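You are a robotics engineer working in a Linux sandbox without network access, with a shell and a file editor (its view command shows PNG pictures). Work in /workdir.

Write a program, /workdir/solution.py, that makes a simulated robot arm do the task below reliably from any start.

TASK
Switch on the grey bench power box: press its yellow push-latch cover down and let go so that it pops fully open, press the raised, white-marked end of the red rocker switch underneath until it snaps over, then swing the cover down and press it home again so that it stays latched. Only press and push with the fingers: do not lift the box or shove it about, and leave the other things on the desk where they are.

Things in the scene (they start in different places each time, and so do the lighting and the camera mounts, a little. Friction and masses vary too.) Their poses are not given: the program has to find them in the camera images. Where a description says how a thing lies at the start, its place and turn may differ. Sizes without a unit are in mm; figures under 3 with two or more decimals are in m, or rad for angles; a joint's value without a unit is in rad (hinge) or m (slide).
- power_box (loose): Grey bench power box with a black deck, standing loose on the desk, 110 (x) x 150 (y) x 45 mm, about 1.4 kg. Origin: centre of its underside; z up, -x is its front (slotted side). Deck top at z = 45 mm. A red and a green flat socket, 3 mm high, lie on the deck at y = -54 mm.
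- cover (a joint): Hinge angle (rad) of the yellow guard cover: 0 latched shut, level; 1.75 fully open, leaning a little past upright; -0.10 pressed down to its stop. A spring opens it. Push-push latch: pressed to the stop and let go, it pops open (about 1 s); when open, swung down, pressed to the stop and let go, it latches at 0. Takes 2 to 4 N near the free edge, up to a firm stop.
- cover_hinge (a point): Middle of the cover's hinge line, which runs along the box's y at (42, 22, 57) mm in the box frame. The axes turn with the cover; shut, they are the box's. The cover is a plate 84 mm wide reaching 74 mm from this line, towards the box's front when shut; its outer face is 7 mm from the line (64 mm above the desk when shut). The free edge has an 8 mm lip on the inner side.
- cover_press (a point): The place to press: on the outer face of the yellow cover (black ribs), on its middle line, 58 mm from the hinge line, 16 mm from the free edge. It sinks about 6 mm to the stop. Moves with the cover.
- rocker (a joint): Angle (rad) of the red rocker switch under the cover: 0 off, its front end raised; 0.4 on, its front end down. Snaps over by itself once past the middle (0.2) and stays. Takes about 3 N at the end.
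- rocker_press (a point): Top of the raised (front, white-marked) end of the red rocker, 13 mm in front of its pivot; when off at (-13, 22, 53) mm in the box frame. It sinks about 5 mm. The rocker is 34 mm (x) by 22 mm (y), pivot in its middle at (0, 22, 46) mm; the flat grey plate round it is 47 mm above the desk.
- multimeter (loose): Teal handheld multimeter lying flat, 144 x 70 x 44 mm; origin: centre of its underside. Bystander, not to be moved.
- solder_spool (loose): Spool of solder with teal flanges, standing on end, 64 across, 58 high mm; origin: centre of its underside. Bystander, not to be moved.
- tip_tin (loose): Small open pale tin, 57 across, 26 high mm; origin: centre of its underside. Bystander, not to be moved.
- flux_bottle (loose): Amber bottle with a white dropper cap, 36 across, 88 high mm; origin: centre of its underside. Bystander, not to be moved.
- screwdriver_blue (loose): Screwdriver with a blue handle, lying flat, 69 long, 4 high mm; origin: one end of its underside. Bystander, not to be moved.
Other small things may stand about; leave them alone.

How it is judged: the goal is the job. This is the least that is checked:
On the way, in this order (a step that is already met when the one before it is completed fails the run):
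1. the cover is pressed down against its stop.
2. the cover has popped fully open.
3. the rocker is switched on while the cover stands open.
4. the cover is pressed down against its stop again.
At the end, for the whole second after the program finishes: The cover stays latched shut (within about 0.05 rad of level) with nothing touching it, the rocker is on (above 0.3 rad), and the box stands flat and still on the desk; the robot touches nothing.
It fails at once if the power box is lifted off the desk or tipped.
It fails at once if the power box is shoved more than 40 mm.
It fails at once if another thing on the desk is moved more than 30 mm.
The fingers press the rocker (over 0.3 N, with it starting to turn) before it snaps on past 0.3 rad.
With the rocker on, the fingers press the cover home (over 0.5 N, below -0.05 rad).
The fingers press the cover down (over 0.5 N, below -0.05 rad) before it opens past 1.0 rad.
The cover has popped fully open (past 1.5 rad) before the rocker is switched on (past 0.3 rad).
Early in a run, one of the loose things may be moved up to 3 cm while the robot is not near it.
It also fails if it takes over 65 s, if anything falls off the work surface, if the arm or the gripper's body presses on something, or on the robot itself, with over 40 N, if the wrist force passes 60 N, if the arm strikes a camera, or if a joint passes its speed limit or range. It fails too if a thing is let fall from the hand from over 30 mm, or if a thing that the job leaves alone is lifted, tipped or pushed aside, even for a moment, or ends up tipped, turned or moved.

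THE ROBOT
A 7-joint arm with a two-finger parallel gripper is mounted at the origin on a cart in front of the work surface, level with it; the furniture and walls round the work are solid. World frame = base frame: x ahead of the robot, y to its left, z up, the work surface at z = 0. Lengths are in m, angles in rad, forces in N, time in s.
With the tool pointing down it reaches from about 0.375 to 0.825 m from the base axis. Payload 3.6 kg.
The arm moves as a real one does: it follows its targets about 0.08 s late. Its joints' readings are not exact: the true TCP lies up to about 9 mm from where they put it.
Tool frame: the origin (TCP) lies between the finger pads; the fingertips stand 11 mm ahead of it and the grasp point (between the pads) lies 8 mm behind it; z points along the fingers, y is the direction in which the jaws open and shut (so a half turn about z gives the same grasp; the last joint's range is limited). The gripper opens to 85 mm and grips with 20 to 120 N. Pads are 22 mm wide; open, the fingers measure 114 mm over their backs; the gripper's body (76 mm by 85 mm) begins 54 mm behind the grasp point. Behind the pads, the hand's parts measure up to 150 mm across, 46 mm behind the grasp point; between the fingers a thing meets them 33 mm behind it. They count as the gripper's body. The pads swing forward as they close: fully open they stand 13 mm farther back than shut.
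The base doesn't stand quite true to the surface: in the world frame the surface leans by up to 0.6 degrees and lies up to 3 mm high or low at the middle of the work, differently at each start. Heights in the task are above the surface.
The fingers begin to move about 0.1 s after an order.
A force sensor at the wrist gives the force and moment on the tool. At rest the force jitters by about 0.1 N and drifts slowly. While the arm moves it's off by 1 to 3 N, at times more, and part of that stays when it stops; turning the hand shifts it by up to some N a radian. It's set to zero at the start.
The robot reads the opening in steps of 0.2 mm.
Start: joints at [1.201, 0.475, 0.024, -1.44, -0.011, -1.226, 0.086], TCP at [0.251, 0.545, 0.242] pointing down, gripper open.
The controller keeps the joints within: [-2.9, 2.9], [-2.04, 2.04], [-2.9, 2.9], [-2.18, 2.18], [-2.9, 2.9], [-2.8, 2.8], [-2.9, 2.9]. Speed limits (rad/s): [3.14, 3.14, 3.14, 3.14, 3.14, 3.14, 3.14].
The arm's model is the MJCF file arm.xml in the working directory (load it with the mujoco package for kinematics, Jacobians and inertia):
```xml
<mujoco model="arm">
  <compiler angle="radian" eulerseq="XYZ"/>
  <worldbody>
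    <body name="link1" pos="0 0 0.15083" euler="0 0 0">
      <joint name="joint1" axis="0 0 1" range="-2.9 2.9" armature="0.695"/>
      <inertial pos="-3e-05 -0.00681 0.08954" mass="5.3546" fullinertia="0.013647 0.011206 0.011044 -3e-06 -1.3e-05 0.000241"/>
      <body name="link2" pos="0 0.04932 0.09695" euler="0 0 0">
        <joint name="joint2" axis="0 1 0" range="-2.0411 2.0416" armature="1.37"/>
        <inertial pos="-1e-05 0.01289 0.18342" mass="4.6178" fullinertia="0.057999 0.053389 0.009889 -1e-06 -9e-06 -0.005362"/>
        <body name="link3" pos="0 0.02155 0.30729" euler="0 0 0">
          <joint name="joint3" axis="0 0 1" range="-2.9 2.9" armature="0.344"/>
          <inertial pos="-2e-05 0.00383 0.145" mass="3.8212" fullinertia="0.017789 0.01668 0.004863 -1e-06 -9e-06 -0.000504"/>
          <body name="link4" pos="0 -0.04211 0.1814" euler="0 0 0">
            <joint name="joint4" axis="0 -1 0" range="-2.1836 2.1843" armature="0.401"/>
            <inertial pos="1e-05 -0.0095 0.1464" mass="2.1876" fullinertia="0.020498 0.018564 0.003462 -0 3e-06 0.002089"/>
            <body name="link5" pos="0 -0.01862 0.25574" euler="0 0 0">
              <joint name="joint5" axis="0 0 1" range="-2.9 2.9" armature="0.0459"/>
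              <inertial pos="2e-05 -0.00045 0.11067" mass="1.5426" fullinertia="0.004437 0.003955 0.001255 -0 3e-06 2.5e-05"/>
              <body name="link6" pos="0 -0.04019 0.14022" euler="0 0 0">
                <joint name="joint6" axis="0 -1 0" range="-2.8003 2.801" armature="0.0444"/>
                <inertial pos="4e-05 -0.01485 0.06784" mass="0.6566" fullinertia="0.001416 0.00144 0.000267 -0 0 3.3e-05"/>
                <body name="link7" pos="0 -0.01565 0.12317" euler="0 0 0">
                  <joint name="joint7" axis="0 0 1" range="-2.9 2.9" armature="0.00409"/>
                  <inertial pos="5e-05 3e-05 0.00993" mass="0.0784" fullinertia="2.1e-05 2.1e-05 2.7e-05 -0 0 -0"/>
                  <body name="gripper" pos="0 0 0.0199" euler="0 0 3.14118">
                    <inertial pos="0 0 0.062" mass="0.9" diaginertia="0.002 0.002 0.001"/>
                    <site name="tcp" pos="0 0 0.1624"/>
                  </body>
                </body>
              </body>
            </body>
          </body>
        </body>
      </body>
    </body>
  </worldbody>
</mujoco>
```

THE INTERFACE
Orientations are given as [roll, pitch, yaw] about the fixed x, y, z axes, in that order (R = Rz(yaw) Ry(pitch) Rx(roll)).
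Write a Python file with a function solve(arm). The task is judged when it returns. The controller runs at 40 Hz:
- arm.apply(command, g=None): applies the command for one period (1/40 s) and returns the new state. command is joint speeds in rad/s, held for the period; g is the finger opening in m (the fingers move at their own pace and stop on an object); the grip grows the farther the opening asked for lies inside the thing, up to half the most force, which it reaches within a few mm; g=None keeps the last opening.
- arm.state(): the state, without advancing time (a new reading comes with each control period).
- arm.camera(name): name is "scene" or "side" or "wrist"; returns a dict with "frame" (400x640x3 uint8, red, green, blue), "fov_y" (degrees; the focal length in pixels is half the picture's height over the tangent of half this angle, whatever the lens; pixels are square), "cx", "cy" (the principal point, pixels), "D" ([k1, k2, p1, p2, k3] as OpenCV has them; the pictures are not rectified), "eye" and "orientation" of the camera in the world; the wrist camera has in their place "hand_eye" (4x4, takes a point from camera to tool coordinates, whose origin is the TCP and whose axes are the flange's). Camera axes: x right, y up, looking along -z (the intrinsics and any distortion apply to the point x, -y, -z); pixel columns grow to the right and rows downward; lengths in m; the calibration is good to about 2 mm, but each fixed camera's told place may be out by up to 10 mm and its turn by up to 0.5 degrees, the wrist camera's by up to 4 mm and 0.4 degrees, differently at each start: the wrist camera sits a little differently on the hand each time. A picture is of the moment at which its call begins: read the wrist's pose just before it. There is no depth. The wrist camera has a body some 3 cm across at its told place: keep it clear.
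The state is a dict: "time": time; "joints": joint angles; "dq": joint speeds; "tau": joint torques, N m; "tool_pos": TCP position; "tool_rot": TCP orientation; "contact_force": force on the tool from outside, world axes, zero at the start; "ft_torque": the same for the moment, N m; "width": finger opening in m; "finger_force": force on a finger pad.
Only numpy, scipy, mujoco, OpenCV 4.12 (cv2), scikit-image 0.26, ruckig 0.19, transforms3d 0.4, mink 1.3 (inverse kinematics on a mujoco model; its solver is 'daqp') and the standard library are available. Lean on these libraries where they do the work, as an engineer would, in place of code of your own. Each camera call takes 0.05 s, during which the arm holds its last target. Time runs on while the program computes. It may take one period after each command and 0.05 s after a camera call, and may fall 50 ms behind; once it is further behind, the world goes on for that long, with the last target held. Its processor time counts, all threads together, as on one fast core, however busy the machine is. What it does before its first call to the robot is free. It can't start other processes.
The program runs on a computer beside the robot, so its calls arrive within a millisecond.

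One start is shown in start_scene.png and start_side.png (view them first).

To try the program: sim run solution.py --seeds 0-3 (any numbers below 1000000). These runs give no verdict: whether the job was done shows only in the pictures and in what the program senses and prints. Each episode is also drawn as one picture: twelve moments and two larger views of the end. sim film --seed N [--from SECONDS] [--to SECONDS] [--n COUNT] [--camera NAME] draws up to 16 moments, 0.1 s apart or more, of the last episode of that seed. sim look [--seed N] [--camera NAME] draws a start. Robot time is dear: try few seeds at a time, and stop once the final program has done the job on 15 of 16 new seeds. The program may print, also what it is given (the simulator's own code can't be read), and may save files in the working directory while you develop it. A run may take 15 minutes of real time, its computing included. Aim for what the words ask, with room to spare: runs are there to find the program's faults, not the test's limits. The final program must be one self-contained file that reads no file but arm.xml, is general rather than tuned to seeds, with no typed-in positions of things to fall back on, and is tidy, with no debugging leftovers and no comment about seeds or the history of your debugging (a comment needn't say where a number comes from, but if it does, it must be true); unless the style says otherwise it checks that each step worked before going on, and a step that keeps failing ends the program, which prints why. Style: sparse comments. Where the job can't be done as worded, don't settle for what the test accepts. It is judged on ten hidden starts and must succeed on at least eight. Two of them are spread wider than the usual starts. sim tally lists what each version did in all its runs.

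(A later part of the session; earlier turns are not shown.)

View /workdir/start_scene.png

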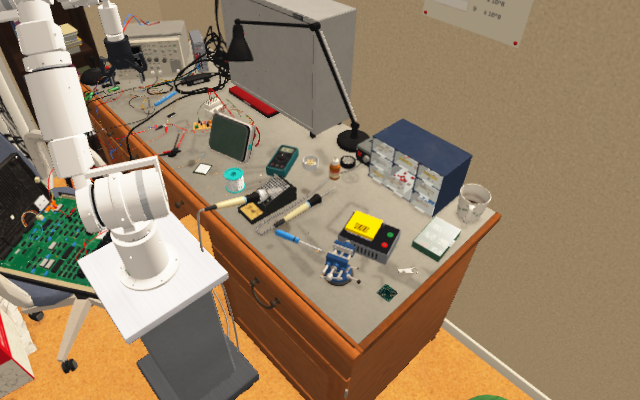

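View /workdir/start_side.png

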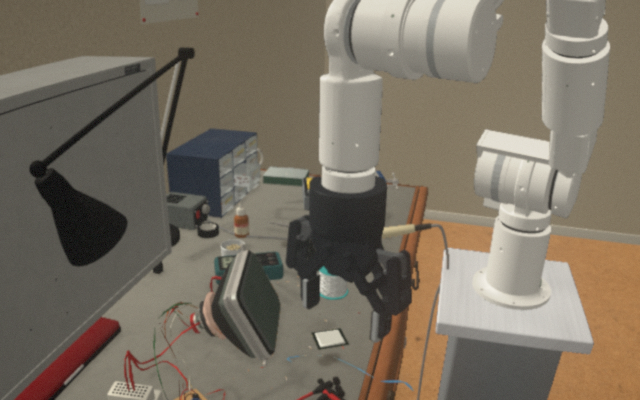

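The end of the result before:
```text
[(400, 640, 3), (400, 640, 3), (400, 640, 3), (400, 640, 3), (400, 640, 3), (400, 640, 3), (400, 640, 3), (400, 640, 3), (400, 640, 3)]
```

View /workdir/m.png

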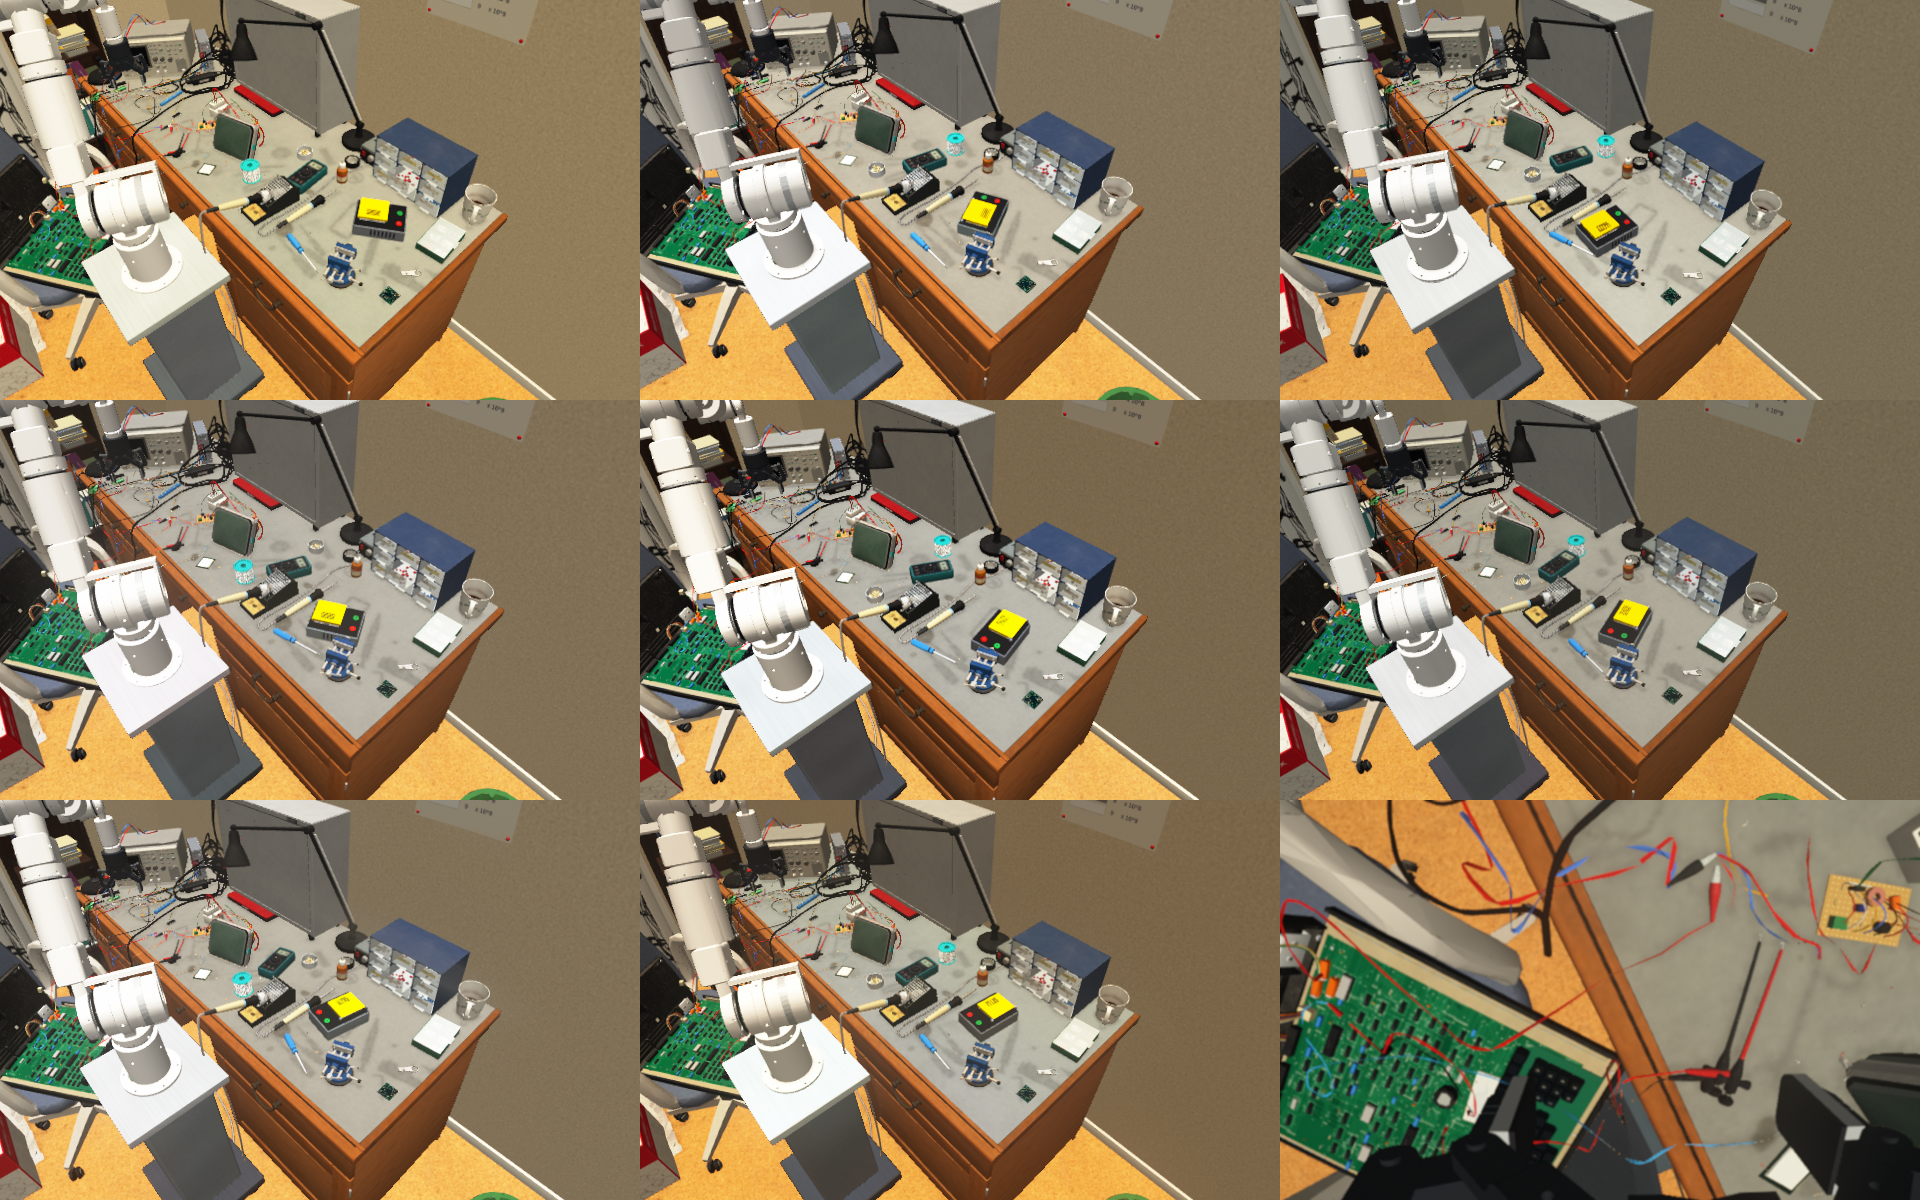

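```bash
cd /workdir; mkdir -p data; cat > probe.py <<'E'
import pickle, numpy as np
np.set_printoptions(precision=4,suppress=True)
def solve(arm):
    s=arm.state(); print(s)
    d={n:arm.camera(n) for n in ("scene","side","wrist")}
    for n in d: print(n,{k:v for k,v in d[n].items() if k!='frame'})
    for i in range(50):
        s=arm.apply(np.zeros(7),0.0)
    print(s)
    d['wrist2']=arm.camera('wrist'); d['s']=s;d['side2']=arm.camera('side')
    pickle.dump(d,open('data/probe.pkl','wb'))
E
sim run probe.py --seeds 1; python -c "
import pickle,cv2,numpy as np
d=pickle.load(open('data/probe.pkl','rb'))
cv2.imwrite('m.png',np.hstack([d['wrist2']['frame'],d['side2']['frame']])[:,:,::-1])"
```

View /workdir/m.png

```text
seed 1: ran (2.8 s)
  peaks (forces smoothed over 0.04 s; joint_speed as a share of its limit): {'wrist_N': 0.23, 'joint_speed': 0.0}
  printed:
    {'time': 0.0, 'joints': array([ 1.2043,  0.4756,  0.0265, -1.4438, -0.0082, -1.2263,  0.086 ]), 'dq': array([ 0.0054, -0.0005,  0.0005,  0.0002,  0.0006,  0.0011,  0.0001]), 'tau': array([ -0.318 , -48.1365,  -2.3642,  13.7617,  -1.1924,   0.0772,
             0.0117]), 'tool_pos': array([0.2458, 0.5456, 0.2406]), 'tool_rot': array([-3.1376,  0.0043,  1.1451]), 'contact_force': array([0., 0., 0.]), 'ft_torque': array([ 0.006 , -0.0138,  0.0041]), 'finger_force': 0.0, 'width': 0.08549999999999999}
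    scene {'fov_y': 51.91541815479181, 'cx': 320.24073166130535, 'cy': 197.0918200905332, 'D': array([-0.0897,  0.    ,  0.    ,  0.    ,  0.    ]), 'eye': array([-0.0947, -0.8093,  0.9097]), 'orientation': array([ 0.8041,  0.0094, -0.7375])}
    side {'fov_y': 41.896556917647196, 'cx': 318.71289267112763, 'cy': 196.09758771104174, 'D': array([-0.1737,  0.    ,  0.    ,  0.    ,  0.    ]), 'eye': array([0.1905, 1.0288, 0.587 ]), 'orientation': array([ 1.168 , -0.0025, -2.9267])}
    wrist {'fov_y': 51.86247609982878, 'cx': 314.5658886888695, 'cy': 206.64684914249875, 'D': array([-0.087,  0.   ,  0.   ,  0.   ,  0.   ]), 'hand_eye': array([[-0.0007,  0.9634,  0.2681,  0.0679],
           [ 1.    ,  0.0003,  0.0015, -0.0255],
           [ 0.0014,  0.2681, -0.9634, -0.132 ],
           [ 0.    ,  0.    ,  0.    ,  1.    ]])}
    {'time': 1.4, 'joints': array([ 1.2045,  0.4755,  0.0265, -1.4438, -0.0082, -1.2263,  0.086 ]), 'dq': array([-0.0005,  0.0008,  0.0004, -0.0002,  0.0001, -0.0006, -0.0002]), 'tau': array([ -0.2881, -48.1887,  -2.3783,  13.7367,  -1.2095,   0.0478,
            -0.0185]), 'tool_pos': array([0.2457, 0.5456, 0.2406]), 'tool_rot': array([-3.1375,  0.0043,  1.1452]), 'contact_force': array([-0.1173,  0.0493,  0.0866]), 'ft_torque': array([ 0.0065,  0.0183, -0.0142]), 'finger_force': 0.0, 'width': 0.0}
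seed 1 drawn, picture: /workdir/pics/film_1_1.png
1 run
```

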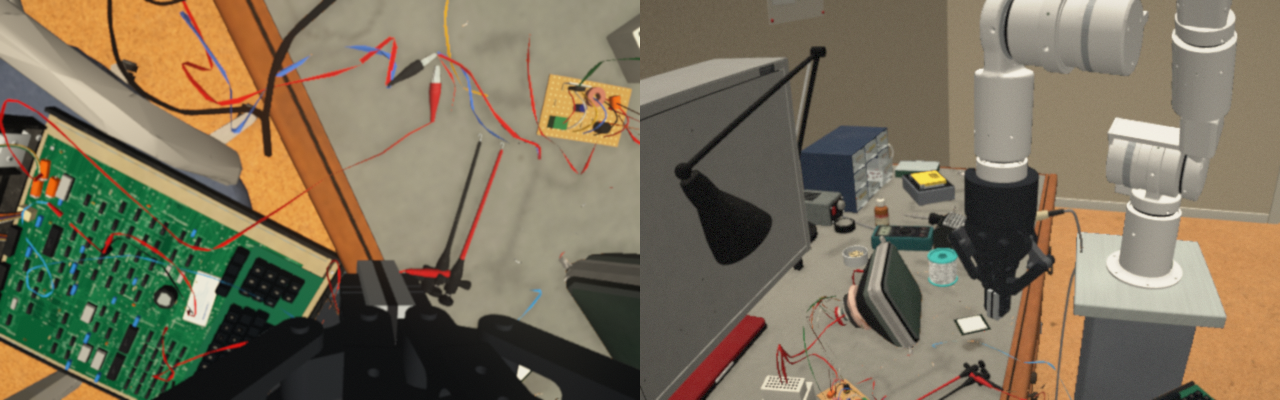

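```bash
cd /workdir; cat > geo.py <<'E'
import pickle,cv2,numpy as np
from scipy.spatial.transform import Rotation as Ro
np.set_printoptions(precision=3,suppress=True)
d=pickle.load(open('data/probe.pkl','rb'))
def ray(c,uv):
    f=200/np.tan(np.radians(c['fov_y'])/2);K=np.array([[f,0,c['cx']],[0,f,c['cy']],[0,0,1]])
    p=cv2.undistortPoints(np.array([[uv]],float),K,c['D'])[0,0]
    return c['eye'],Ro.from_euler('xyz',c['orientation']).apply([p[0],-p[1],-1])
def pl(c,uv,z):
    e,r=ray(c,uv);return e+r*(z-e[2])/r[2]
def tri(a,b):
    (e,r),(f,s)=ray(d['scene'],a),ray(d['side2'],b)
    t=np.linalg.lstsq(np.c_[r,-s],f-e,rcond=None)[0];return e+r*t[0],f+s*t[1]
for i in range(1,9):
    im=cv2.imread(f'pics/look_{i}.png');h=cv2.cvtColor(im,cv2.COLOR_BGR2HSV)
    m=cv2.inRange(h,(24,150,150),(35,255,255));n,l,st,c=cv2.connectedComponentsWithStats(m);k=1+st[1:,4].argmax()
    print(i,st[k],pl(d['scene'],c[k],.064),np.median(h[l==k],0), sorted(st[1:,4])[-3:])
print('lamp elbow',tri((322,22),(178,52)),'head',tri((243,22),(43,170)),tri((243,57),(95,250)))
print('vise',pl(d['scene'],(340,275),0),pl(d['scene'],(342,245),0.1))
print('drawers',pl(d['scene'],(435,217),0),pl(d['scene'],(373,180),0),tri((440,176),(247,135)),tri((375,140),(213,155)))
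print('iron', tri((203,210),(430,212)))
im=d['scene']['frame'][:,:,::-1]
cv2.imwrite('m.png',cv2.resize(im[100:320,180:520],None,fx=4,fy=4,interpolation=cv2.INTER_CUBIC))
E
python geo.py
```

View /workdir/m.png

```text
1 [358 198  32  23 599] [ 0.569 -0.295  0.064] [ 29. 255. 255.] [np.int32(2), np.int32(2), np.int32(599)]
2 [322 199  35  27 604] [ 0.489 -0.236  0.064] [ 29. 255. 254.] [np.int32(1), np.int32(604)]
3 [300 210  39  28 591] [ 0.417 -0.23   0.064] [ 28. 255. 251.] [np.int32(1), np.int32(591)]
4 [311 200  36  25 606] [ 0.467 -0.215  0.064] [ 30. 255. 254.] [np.int32(1), np.int32(606)]
5 [349 209  37  29 616] [ 0.515 -0.32   0.064] [ 30. 255. 254.] [np.int32(2), np.int32(2), np.int32(616)]
6 [333 199  35  28 579] [ 0.51  -0.26   0.064] [ 29. 255. 252.] [np.int32(1), np.int32(579)]
7 [328 192  37  26 535] [ 0.523 -0.227  0.064] [ 30. 255. 254.] [np.int32(2), np.int32(3), np.int32(535)]
8 [337 193  37  26 529] [ 0.541 -0.249  0.064] [ 29. 255. 254.] [np.int32(1), np.int32(2), np.int32(529)]
lamp elbow (array([0.698, 0.062, 0.469]), array([0.691, 0.061, 0.452])) head (array([0.697, 0.487, 0.357]), array([0.695, 0.487, 0.353])) (array([0.664, 0.464, 0.24 ]), array([0.65 , 0.463, 0.223]))
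vise [ 0.371 -0.363  0.   ] [ 0.388 -0.349  0.1  ]
drawers [ 0.732 -0.407  0.   ] [ 0.718 -0.163  0.   ] (array([ 0.729, -0.391,  0.157]), array([ 0.719, -0.391,  0.146])) (array([ 0.721, -0.152,  0.156]), array([ 0.726, -0.152,  0.161]))
iron (array([ 0.184, -0.018,  0.12 ]), array([ 0.171, -0.017,  0.117]))
```

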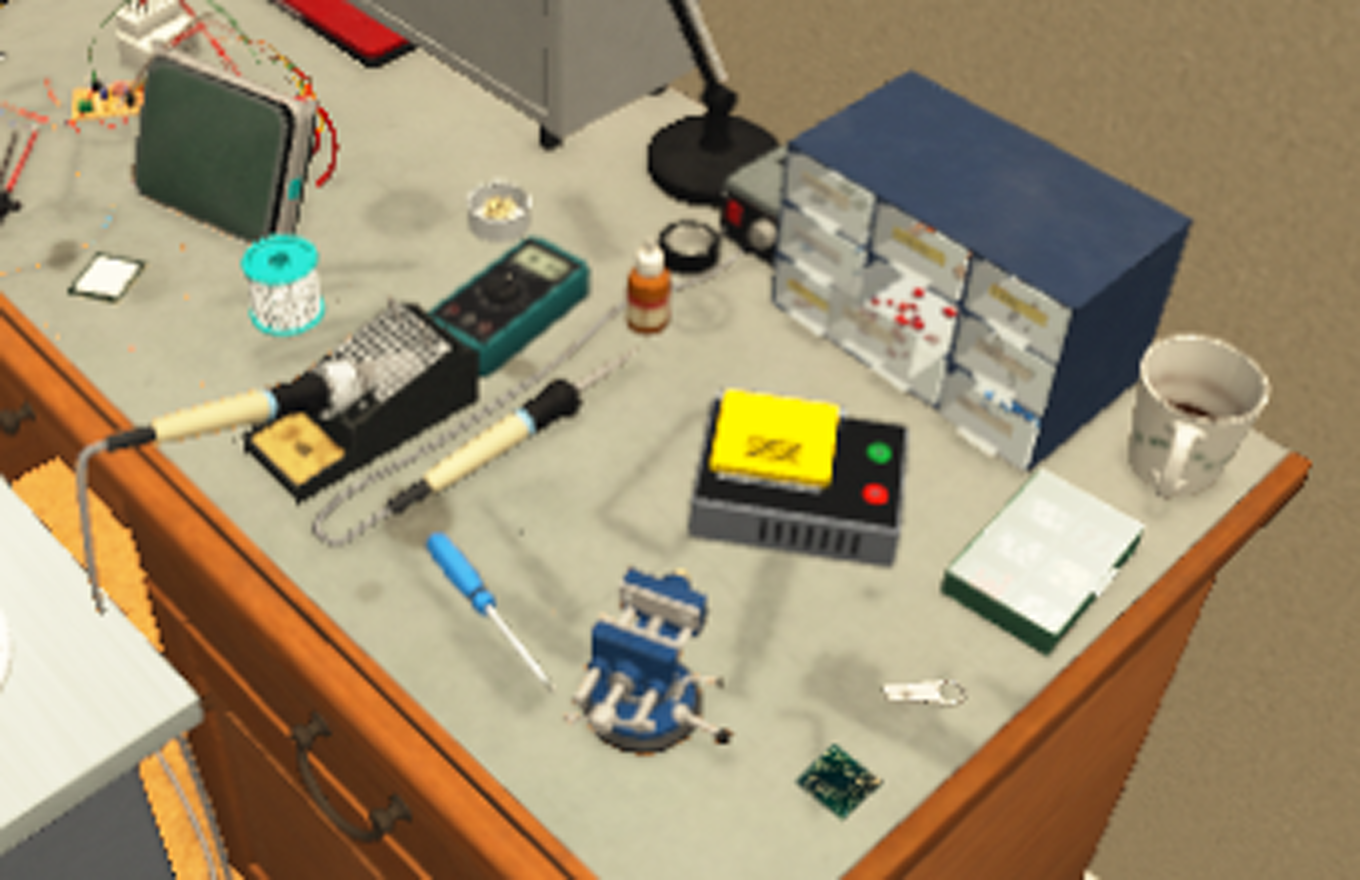

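```bash
cd /workdir; cat > base.py <<'E'
import cv2
import mink
import mujoco
import numpy as np
from ruckig import InputParameter, Ruckig, Trajectory
from scipy.optimize import least_squares
from scipy.spatial.transform import Rotation

DT = 1 / 40


class Failure(Exception):
    pass


def pose(rot, pos):
    T = np.eye(4)
    T[:3, :3], T[:3, 3] = rot, pos
    return T


def pointing_down(yaw):
    return Rotation.from_euler("xyz", [np.pi, 0, yaw]).as_matrix()


def profile(length, speed, accel):
    """Share of a jerk-limited rest-to-rest move that is done after each control period."""
    inp, traj = InputParameter(1), Trajectory(1)
    length = max(length, 1e-6)
    inp.current_position, inp.target_position = [0.0], [length]
    inp.max_velocity, inp.max_acceleration, inp.max_jerk = [speed], [accel], [8 * accel]
    Ruckig(1).calculate(inp, traj)
    times = np.arange(DT, traj.duration + DT, DT)
    return [traj.at_time(min(t, traj.duration))[0][0] / length for t in times]


class Robot:
    def __init__(self, arm):
        model = mujoco.MjModel.from_xml_path("arm.xml")
        self.config = mink.Configuration(model)
        self.tcp_task = mink.FrameTask("tcp", "site", position_cost=1.0, orientation_cost=0.5)
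        self.posture_task = mink.PostureTask(model, cost=[0, 0, 0.02, 0, 0, 0, 0])
        self.posture_task.set_target(np.zeros(7))
        self.limits = [mink.ConfigurationLimit(model, min_distance_from_limits=0.05)]
        self.arm = arm
        self.state = arm.state()
        self.q = np.array(self.state["joints"])

    def target(self):
        self.config.update(self.q)
        return self.config.get_transform_frame_to_world("tcp", "site").as_matrix()

    def tool(self):
        s = self.state
        return pose(Rotation.from_euler("xyz", s["tool_rot"]).as_matrix(), s["tool_pos"])

    def ik(self, T, q, iterations=2):
        self.config.update(q)
        self.tcp_task.set_target(mink.SE3.from_matrix(T))
        for _ in range(iterations):
            v = mink.solve_ik(self.config, [self.tcp_task, self.posture_task], 1.0, "daqp", 1e-6, limits=self.limits)
            self.config.integrate_inplace(v, 1.0)
        return self.config.q

    def step(self, q):
        speed = (q - self.q) / DT
        speed /= max(1.0, np.abs(speed).max() / 2.2)
        self.state = self.arm.apply(speed, 0.0)
        self.q = self.q + speed * DT

    def wait(self, seconds):
        for _ in range(round(seconds / DT)):
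            self.step(self.q)

    def swing(self, q):
        q0 = self.q
        for s in profile(np.abs(q - q0).max(), 1.2, 2.5):
            self.step(q0 + s * (q - q0))

    def move(self, pos, yaw, speed=0.2):
        T0 = self.target()
        yaw0=np.arctan2(T0[1,0],T0[0,0]); c=self.q[0]-self.q[6]
        yaw0=c+(yaw0-c+np.pi)%(2*np.pi)-np.pi
        L=max(np.linalg.norm(pos-T0[:3,3]),abs(yaw-yaw0)*0.13)
        for s in profile(L,speed,0.6):
            self.step(self.ik(pose(pointing_down(yaw0+s*(yaw-yaw0)),T0[:3,3]+s*(pos-T0[:3,3])),self.q))
E
cat base.py > ex1.py; cat >> ex1.py <<'E'
import pickle
np.set_printoptions(precision=4,suppress=True,linewidth=150)
def ray(c,uv,T):
    f=200/np.tan(np.radians(c['fov_y'])/2);K=np.array([[f,0,c['cx']],[0,f,c['cy']],[0,0,1]])
    p=cv2.undistortPoints(np.array([[uv]],float),K,c['D'])[0,0]
    return T[:3,3],T[:3,:3]@[p[0],-p[1],-1]
def blob(c,T,lo,hi,z):
    h=cv2.cvtColor(c['frame'],cv2.COLOR_RGB2HSV)
    m=cv2.inRange(h,lo,hi);m=cv2.morphologyEx(m,cv2.MORPH_CLOSE,np.ones((5,5),np.uint8))
    cs=cv2.findContours(m,0,1)[0];k=max(cs,key=cv2.contourArea)[:,0]
    P=[]
    for uv in k:
        e,r=ray(c,uv,T);P.append(e+r*(z-e[2])/r[2])
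    return cv2.minAreaRect(np.float32(P)[:,:2]*1000)
def solve(arm):
    r=Robot(arm); out=[]; log=[]
    c=arm.camera('scene');T=pose(Rotation.from_euler('xyz',c['orientation']).as_matrix(),c['eye'])
    b=blob(c,T,(24,150,150),(35,255,255),.064);print(b);p=np.array(b[0])/1000
    def shot(n):
        r.wait(.3);T=r.tool();c=arm.camera('wrist');out.append((n,T,c));print(n,r.state['time'],T[:3,3],r.target()[:3,3],r.q-r.state['joints'],r.state['contact_force']);return c,T@c['hand_eye']
    a=r.q[0]
    r.move(np.array([.45*np.cos(a),.45*np.sin(a),.28]),a)
    q=r.q.copy();a=np.arctan2(p[1],p[0]);q[0]=a;r.swing(q)
    for dy in (-1,1,0):
        y=a+dy
        r.move(np.r_[p-.025*np.array([np.cos(y),np.sin(y)]),.21],y)
        c,T=shot(f'v{dy}');b=blob(c,T,(24,150,150),(35,255,255),.064);print(b)
    p=np.array(b[0])/1000
    yaw=np.radians(b[2]);
    if b[1][0]>b[1][1]: yaw+=np.pi/2
    yaw=(yaw+np.pi/2)%np.pi-np.pi/2;print('yaw',yaw)
    ex=np.array([np.cos(yaw),np.sin(yaw)])
    r.move(np.r_[p-.03*ex,.14],yaw);shot('low')
    pp=p-.018*ex
    r.move(np.r_[pp,.09],yaw);shot('near')
    f0=r.state['contact_force'].copy();z=.09
    while z>.06:
        z-=.008*DT;r.step(r.ik(pose(pointing_down(yaw),np.r_[pp,z]),r.q));f=r.state['contact_force']-f0
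        log.append([r.state['time'],z,r.state['tool_pos'][2],*f])
        if f[2]>8:break
    for i in range(10):
        r.wait(DT);f=r.state['contact_force']-f0;log.append([r.state['time'],z,r.state['tool_pos'][2],*f])
    print(np.array(log)[::2])
    r.move(np.r_[pp,z+.012],yaw)
    r.move(np.r_[pp-.05*ex,.13],yaw);r.wait(1);shot('open')
    r.move(np.r_[pp-.05*ex,.19],yaw);shot('open2')
    r.move(np.r_[pp,.19],yaw);shot('open3')
    out.append(('scene',None,arm.camera('scene')))
    r.move(np.r_[pp,.21],yaw-2.2);shot('open4')
    pickle.dump(out,open('data/ex1.pkl','wb'))
E
sim run ex1.py --seeds 1; python -c "
import pickle,cv2,numpy as np
d=pickle.load(open('data/ex1.pkl','rb'))
I=[c['frame'][:,:,::-1] for n,T,c in d if n!='scene']
cv2.imwrite('m.png',np.vstack([np.hstack(I[i:i+3]) for i in (0,3,6)]))"
```

View /workdir/m.png

```text
seed 1: ran (23.42 s)
  peaks (forces smoothed over 0.04 s; joint_speed as a share of its limit): {'wrist_N': 11.43, 'joint_speed': 0.52}
  printed:
    ((569.6494750976562, -294.0191345214844), (82.30623626708984, 85.72113800048828), 35.937103271484375)
    v-1 5.2 [ 0.5669 -0.2733  0.2118] [ 0.5673 -0.2691  0.21  ] [ 0.004   0.0009  0.0013 -0.0027  0.0029 -0.0006 -0.0006] [-4.2152  3.3535  0.0381]
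    ((576.9356689453125, -283.7505798339844), (75.04168701171875, 83.26092529296875), 36.6949462890625)
    v1 7.325 [ 0.5468 -0.3107  0.2117] [ 0.548  -0.3065  0.21  ] [ 0.0028  0.0002  0.003  -0.0034  0.0032  0.0016  0.0013] [-1.7007 -0.5801  0.0492]
    ((569.2642822265625, -282.1721496582031), (75.12802124023438, 82.89277648925781), 36.752620697021484)
    v0 8.8 [ 0.5471 -0.2879  0.2112] [ 0.5474 -0.2826  0.21  ] [ 0.0041 -0.0014  0.003  -0.0048  0.0033 -0.0002 -0.0012] [-3.9318  0.6639 -0.1055]
    ((573.5372314453125, -280.8501281738281), (75.12208557128906, 83.17115020751953), 36.72834396362305)
    yaw 0.6410305309702067
    low 10.35 [ 0.5491 -0.3038  0.1426] [ 0.5495 -0.2988  0.14  ] [ 0.0034  0.0015  0.0029 -0.0036  0.0035 -0.0003  0.0013] [-1.2152 -0.5939  0.1992]
    near 11.425 [ 0.5587 -0.2968  0.0914] [ 0.5591 -0.2916  0.09  ] [ 0.0037 -0.0002  0.0029 -0.0035  0.0035 -0.0004  0.    ] [-1.2026 -0.4347 -0.0832]
    [[11.5     0.0898  0.0914 -0.0998 -0.1227  0.1214]
     [11.55    0.0894  0.0914 -0.0913 -0.0598  0.2782]
     [11.6     0.089   0.0914 -0.2053 -0.0901  0.2758]
     [11.65    0.0886  0.0912 -0.1242 -0.1564  0.3422]
     [11.7     0.0882  0.0908 -0.291  -0.1755 -0.1154]
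     [11.75    0.0878  0.0903 -0.0088 -0.0764  0.1985]
     [11.8     0.0874  0.0898 -0.0663  0.0402  0.1317]
     [11.85    0.087   0.0893 -0.2861 -0.1222  0.4248]
     [11.9     0.0866  0.0889 -0.1744  0.0837  0.4547]
     [11.95    0.0862  0.0885  0.0016 -0.1929  0.3293]
     [12.      0.0858  0.088   0.1973 -0.3721 -0.0078]
     [12.05    0.0854  0.0876  0.0881 -0.1477  0.1526]
     [12.1     0.085   0.0872  0.1998  0.1366 -0.1169]
     [12.15    0.0846  0.0868 -0.0771 -0.0117  0.0461]
     [12.2     0.0842  0.0864 -0.0632  0.1496  0.2634]
     [12.25    0.0838  0.086  -0.1055  0.1478  0.2513]
     [12.3     0.0834  0.0856  0.0258  0.0691  0.375 ]
     [12.35    0.083   0.0852  0.0936 -0.1424  0.1614]
     [12.4     0.0826  0.0847 -0.0226 -0.205   0.4423]
     [12.45    0.0822  0.0844 -0.0627 -0.0704  0.4442]
     [12.5     0.0818  0.0839 -0.2532  0.0812  0.5307]
     [12.55    0.0814  0.0835  0.0049  0.045   0.5733]
     [12.6     0.081   0.0831 -0.1391  0.1493  0.4836]
     [12.65    0.0806  0.0827 -0.0762  0.1067  0.56  ]
     [12.7     0.0802  0.0823 -0.2856 -0.0403  0.7444]
     [12.75    0.0798  0.0819 -0.3299 -0.1551  0.5191]
     [12.8     0.0794  0.0815 -0.1042  0.0018  0.3539]
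     [12.85    0.079   0.0811 -0.0642 -0.0549  0.3547]
     [12.9     0.0786  0.0807  0.2894  0.1868  0.2965]
     [12.95    0.0782  0.0803 -0.0379  0.1406  0.5643]
     [13.      0.0778  0.0799 -0.0664 -0.2492  0.424 ]
     [13.05    0.0774  0.0795 -0.2441  0.0195  0.4087]
     [13.1     0.077   0.0791 -0.1456  0.1554  0.2907]
     [13.15    0.0766  0.0787 -0.1921  0.1378  0.3925]
     [13.2     0.0762  0.0783 -0.1823 -0.0665  0.434 ]
     [13.25    0.0758  0.0779  0.0958  0.198   0.3349]
     [13.3     0.0754  0.0775  0.0346  0.2622  0.3709]
     [13.35    0.075   0.0771  0.1141  0.0215  0.1917]
     [13.4     0.0746  0.0767 -0.0737 -0.0916  0.2537]
     [13.45    0.0742  0.0763 -0.1348 -0.2846  0.3263]
     [13.5     0.0738  0.0759 -0.2161  0.056   0.3025]
     [13.55    0.0734  0.0755 -0.0596  0.1058  0.4096]
     [13.6     0.073   0.0751 -0.0889 -0.1663  0.1974]
     [13.65    0.0726  0.0747  0.1454  0.0231  0.121 ]
     [13.7     0.0722  0.0743 -0.1202 -0.0555 -0.0613]
     [13.75    0.0718  0.0739  0.1254 -0.0396  0.3031]
     [13.8     0.0714  0.0735  0.0298 -0.1414  0.0797]
     [13.85    0.071   0.0731  0.0717  0.1501 -0.1745]
     [13.9     0.0706  0.0727  0.0308  0.0634  0.1408]
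     [13.95    0.0702  0.0723 -0.2401  0.1447  0.0725]
     [14.      0.0698  0.0719 -0.0505 -0.017   0.3363]
     [14.05    0.0694  0.0716 -0.569   0.1561  2.3057]
     [14.1     0.069   0.0713 -1.0873  0.2266  2.5643]
     [14.15    0.0686  0.071  -1.0063 -0.065   2.7819]
     [14.2     0.0682  0.0706 -1.3219 -0.2555  3.0903]
     [14.25    0.0678  0.0701 -1.697  -0.6116  3.2715]
     [14.3     0.0674  0.0697 -1.9038 -0.7014  2.9914]
     [14.35    0.067   0.0692 -2.2094 -0.9654  3.345 ]
     [14.4     0.0666  0.0689 -2.4739 -0.9284  3.7235]
     [14.45    0.0662  0.0684 -2.9561 -0.9384  3.155 ]
     [14.5     0.0658  0.068  -2.9252 -0.9805  2.8597]
     [14.55    0.0654  0.0676 -3.0003 -1.2793  3.3172]
     [14.6     0.065   0.0671 -2.8878 -1.3275  3.1689]
     [14.65    0.0646  0.0667 -3.3182 -1.5375  4.6382]
     [14.7     0.0642  0.0666 -3.8798 -0.6775  7.034 ]
     [14.75    0.064   0.0664 -4.4795 -0.2614  9.176 ]
     [14.8     0.064   0.0664 -4.95    0.1429 10.2408]
     [14.85    0.064   0.0664 -5.0708  0.2372 10.4815]
     [14.9     0.064   0.0664 -5.0474  0.2771 10.3806]
     [14.95    0.064   0.0664 -5.0402  0.1925 10.4397]]
    open 17.575 [ 0.5197 -0.3241  0.1317] [ 0.519  -0.3215  0.13  ] [-0.0006  0.0003  0.0028 -0.0035  0.0032 -0.0003  0.0001] [-0.4427 -0.2972  0.1895]
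    open2 18.7 [ 0.5169 -0.3272  0.1917] [ 0.519  -0.3215  0.19  ] [ 0.005   0.0003  0.0034 -0.0032  0.004   0.0011 -0.0002] [-1.1977 -0.4939  0.0518]
    open3 19.775 [ 0.5585 -0.2955  0.1917] [ 0.5591 -0.2916  0.19  ] [ 0.0028  0.0002  0.002  -0.0035  0.0031  0.0012 -0.    ] [-1.0477 -0.9018 -0.0781]
    open4 22.075 [ 0.5572 -0.2977  0.2107] [ 0.5591 -0.2916  0.21  ] [ 0.0061 -0.0014  0.003  -0.0034  0.0031  0.0009 -0.0001] [-3.7686  3.483   0.0349]
seed 1 drawn, picture: /workdir/pics/film_2_1.png
1 run
```

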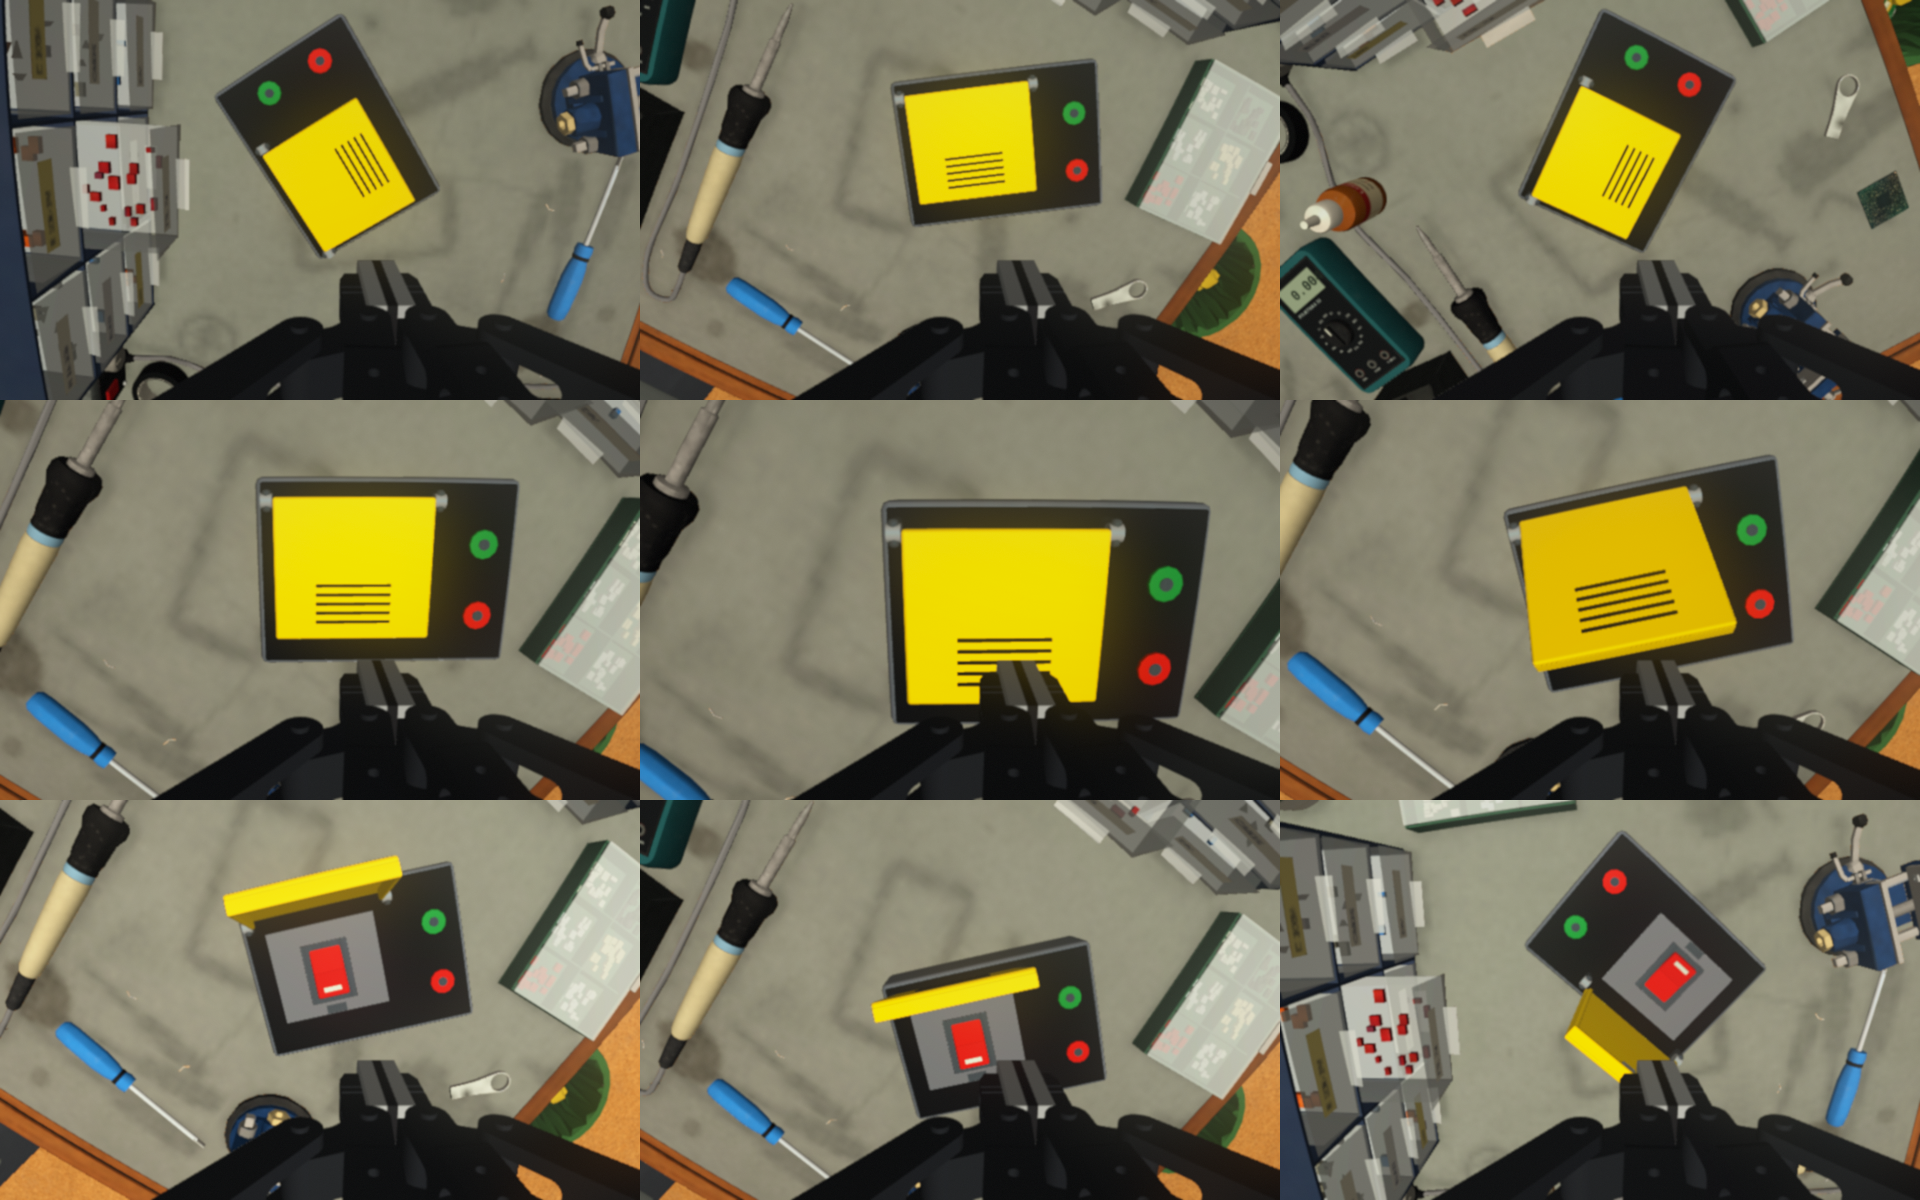

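```bash
cd /workdir; sim film --seed 1 --from 14.6 --to 18.4 --n 16 --camera wrist;  sim film --seed 1 --from 14.6 --to 18.4 --n 16
```

```text
picture: /workdir/pics/part_0_1.png
picture: /workdir/pics/part_1_1.png
```

View /workdir/pics/part_0_1.png

View /workdir/pics/part_1_1.png

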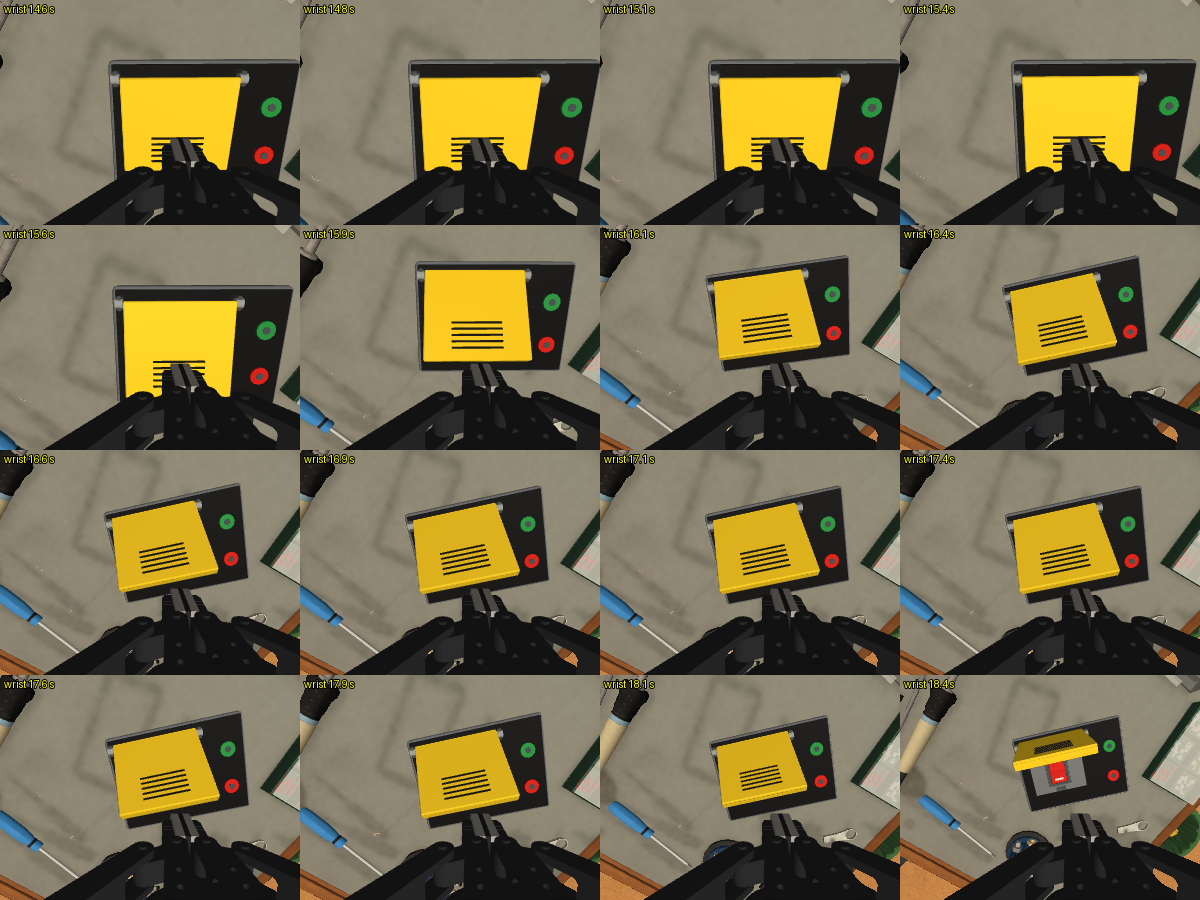

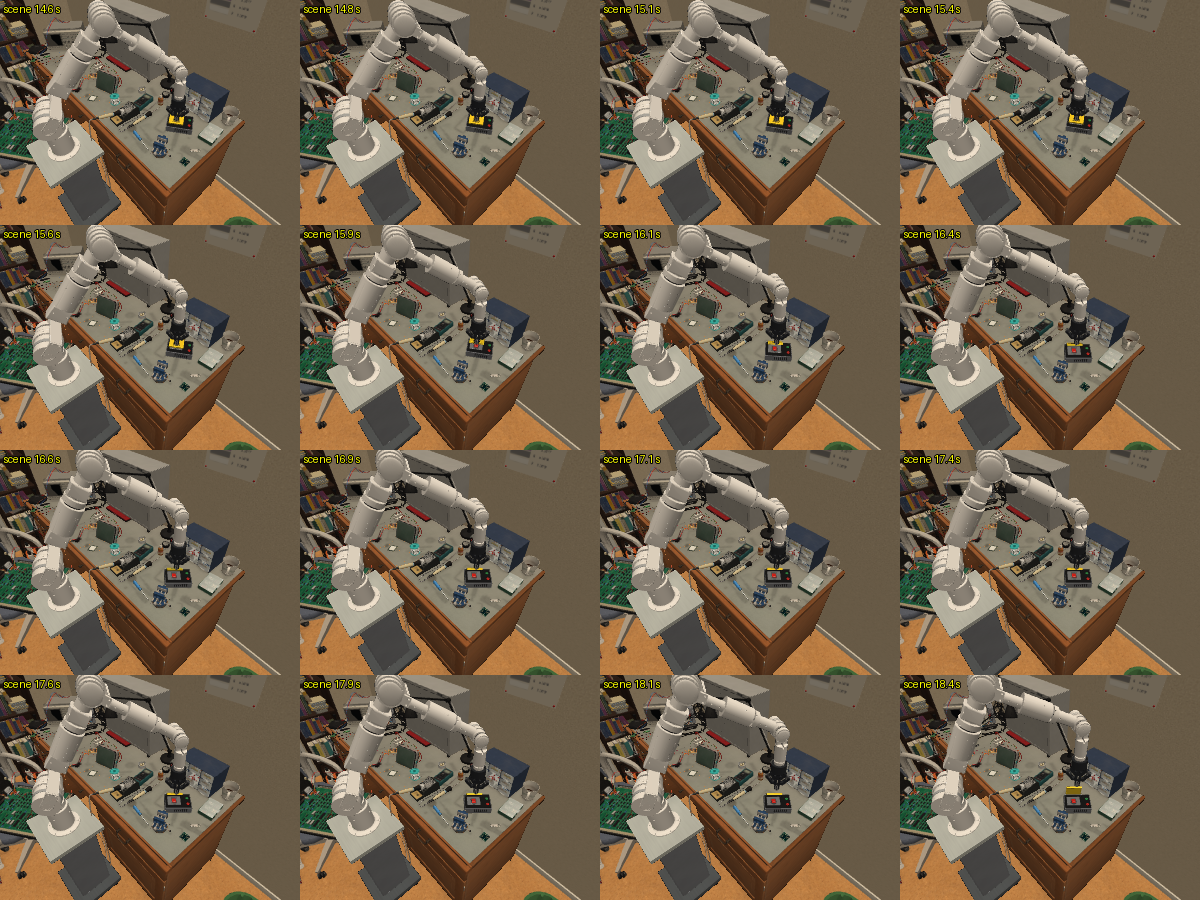

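```bash
cd /workdir; cat > an.py <<'E'
from ex1 import *
d=pickle.load(open('data/ex1.pkl','rb'))
for n,T,c in d:
    if T is None: continue
    C=T@c['hand_eye'];h=cv2.cvtColor(c['frame'],cv2.COLOR_RGB2HSV)
    out=[]
    for m in (cv2.inRange(h,(50,130,90),(80,255,255)),cv2.inRange(h,(0,170,150),(6,255,255))|cv2.inRange(h,(174,170,150),(180,255,255))):
        for k in cv2.findContours(m,0,1)[0]:
            if cv2.contourArea(k)>200:
                M=cv2.moments(k);e,r=ray(c,(M['m10']/M['m00'],M['m01']/M['m00']),C);out.append((1000*(e+r*(.048-e[2])/r[2])[:2]).round(1))
    print(n,out)
    if n=='open':
        for z in np.arange(.1,.125,.005):
            P=[]
            for uv in ((255,261),(455,219)):
                e,r=ray(c,uv,C);P.append(e+r*(z-e[2])/r[2])
            print(z,np.linalg.norm(P[0]-P[1]),[(np.linalg.inv(T)@np.r_[p,1])[:3] for p in P])
        cv2.imwrite('m.png',cv2.resize(c['frame'][30:350,180:560,::-1],None,fx=3,fy=3,interpolation=cv2.INTER_CUBIC))
E
python an.py;sim film --seed 1 --from 15.4 --to 16.9 --n 16 --camera side
```

View /workdir/m.png

View /workdir/pics/part_2_1.png

```text
v-1 [array([ 631.1, -336.8]), array([ 597.9, -361.5])]
v1 [array([ 623.4, -335. ]), array([ 590.2, -359.9])]
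v0 [array([ 627.8, -333.8]), array([ 594.5, -358.6])]
low [array([ 623.1, -335. ]), array([ 590. , -359.8])]
near [array([ 623.3, -334.5]), array([ 590.4, -359.3])]
open [array([ 593.7, -340.1]), array([ 566.4, -371.1])]
0.1 0.08682314056329911 [array([-0.0018, -0.0514,  0.0314]), array([0.0169, 0.0334, 0.0318])]
0.10500000000000001 0.08416730971347441 [array([ 0.0003, -0.0506,  0.0264]), array([0.0184, 0.0316, 0.0268])]
0.11000000000000001 0.08151147886364975 [array([ 0.0024, -0.0498,  0.0214]), array([0.02  , 0.0298, 0.0218])]
0.11500000000000002 0.0788556480138251 [array([ 0.0046, -0.049 ,  0.0164]), array([0.0215, 0.028 , 0.0168])]
0.12000000000000002 0.07619981716400041 [array([ 0.0067, -0.0482,  0.0114]), array([0.0231, 0.0262, 0.0118])]
open2 [array([ 588.7, -340.9]), array([ 561.4, -372.3]), array([ 520.1, -305.5])]
open3 [array([ 589.3, -340.8]), array([ 562.2, -372.2]), array([ 520.3, -305.8])]
open4 [array([ 597., -343.]), array([ 528.1, -306.9]), array([ 569.8, -374.1])]
picture: /workdir/pics/part_2_1.png
```

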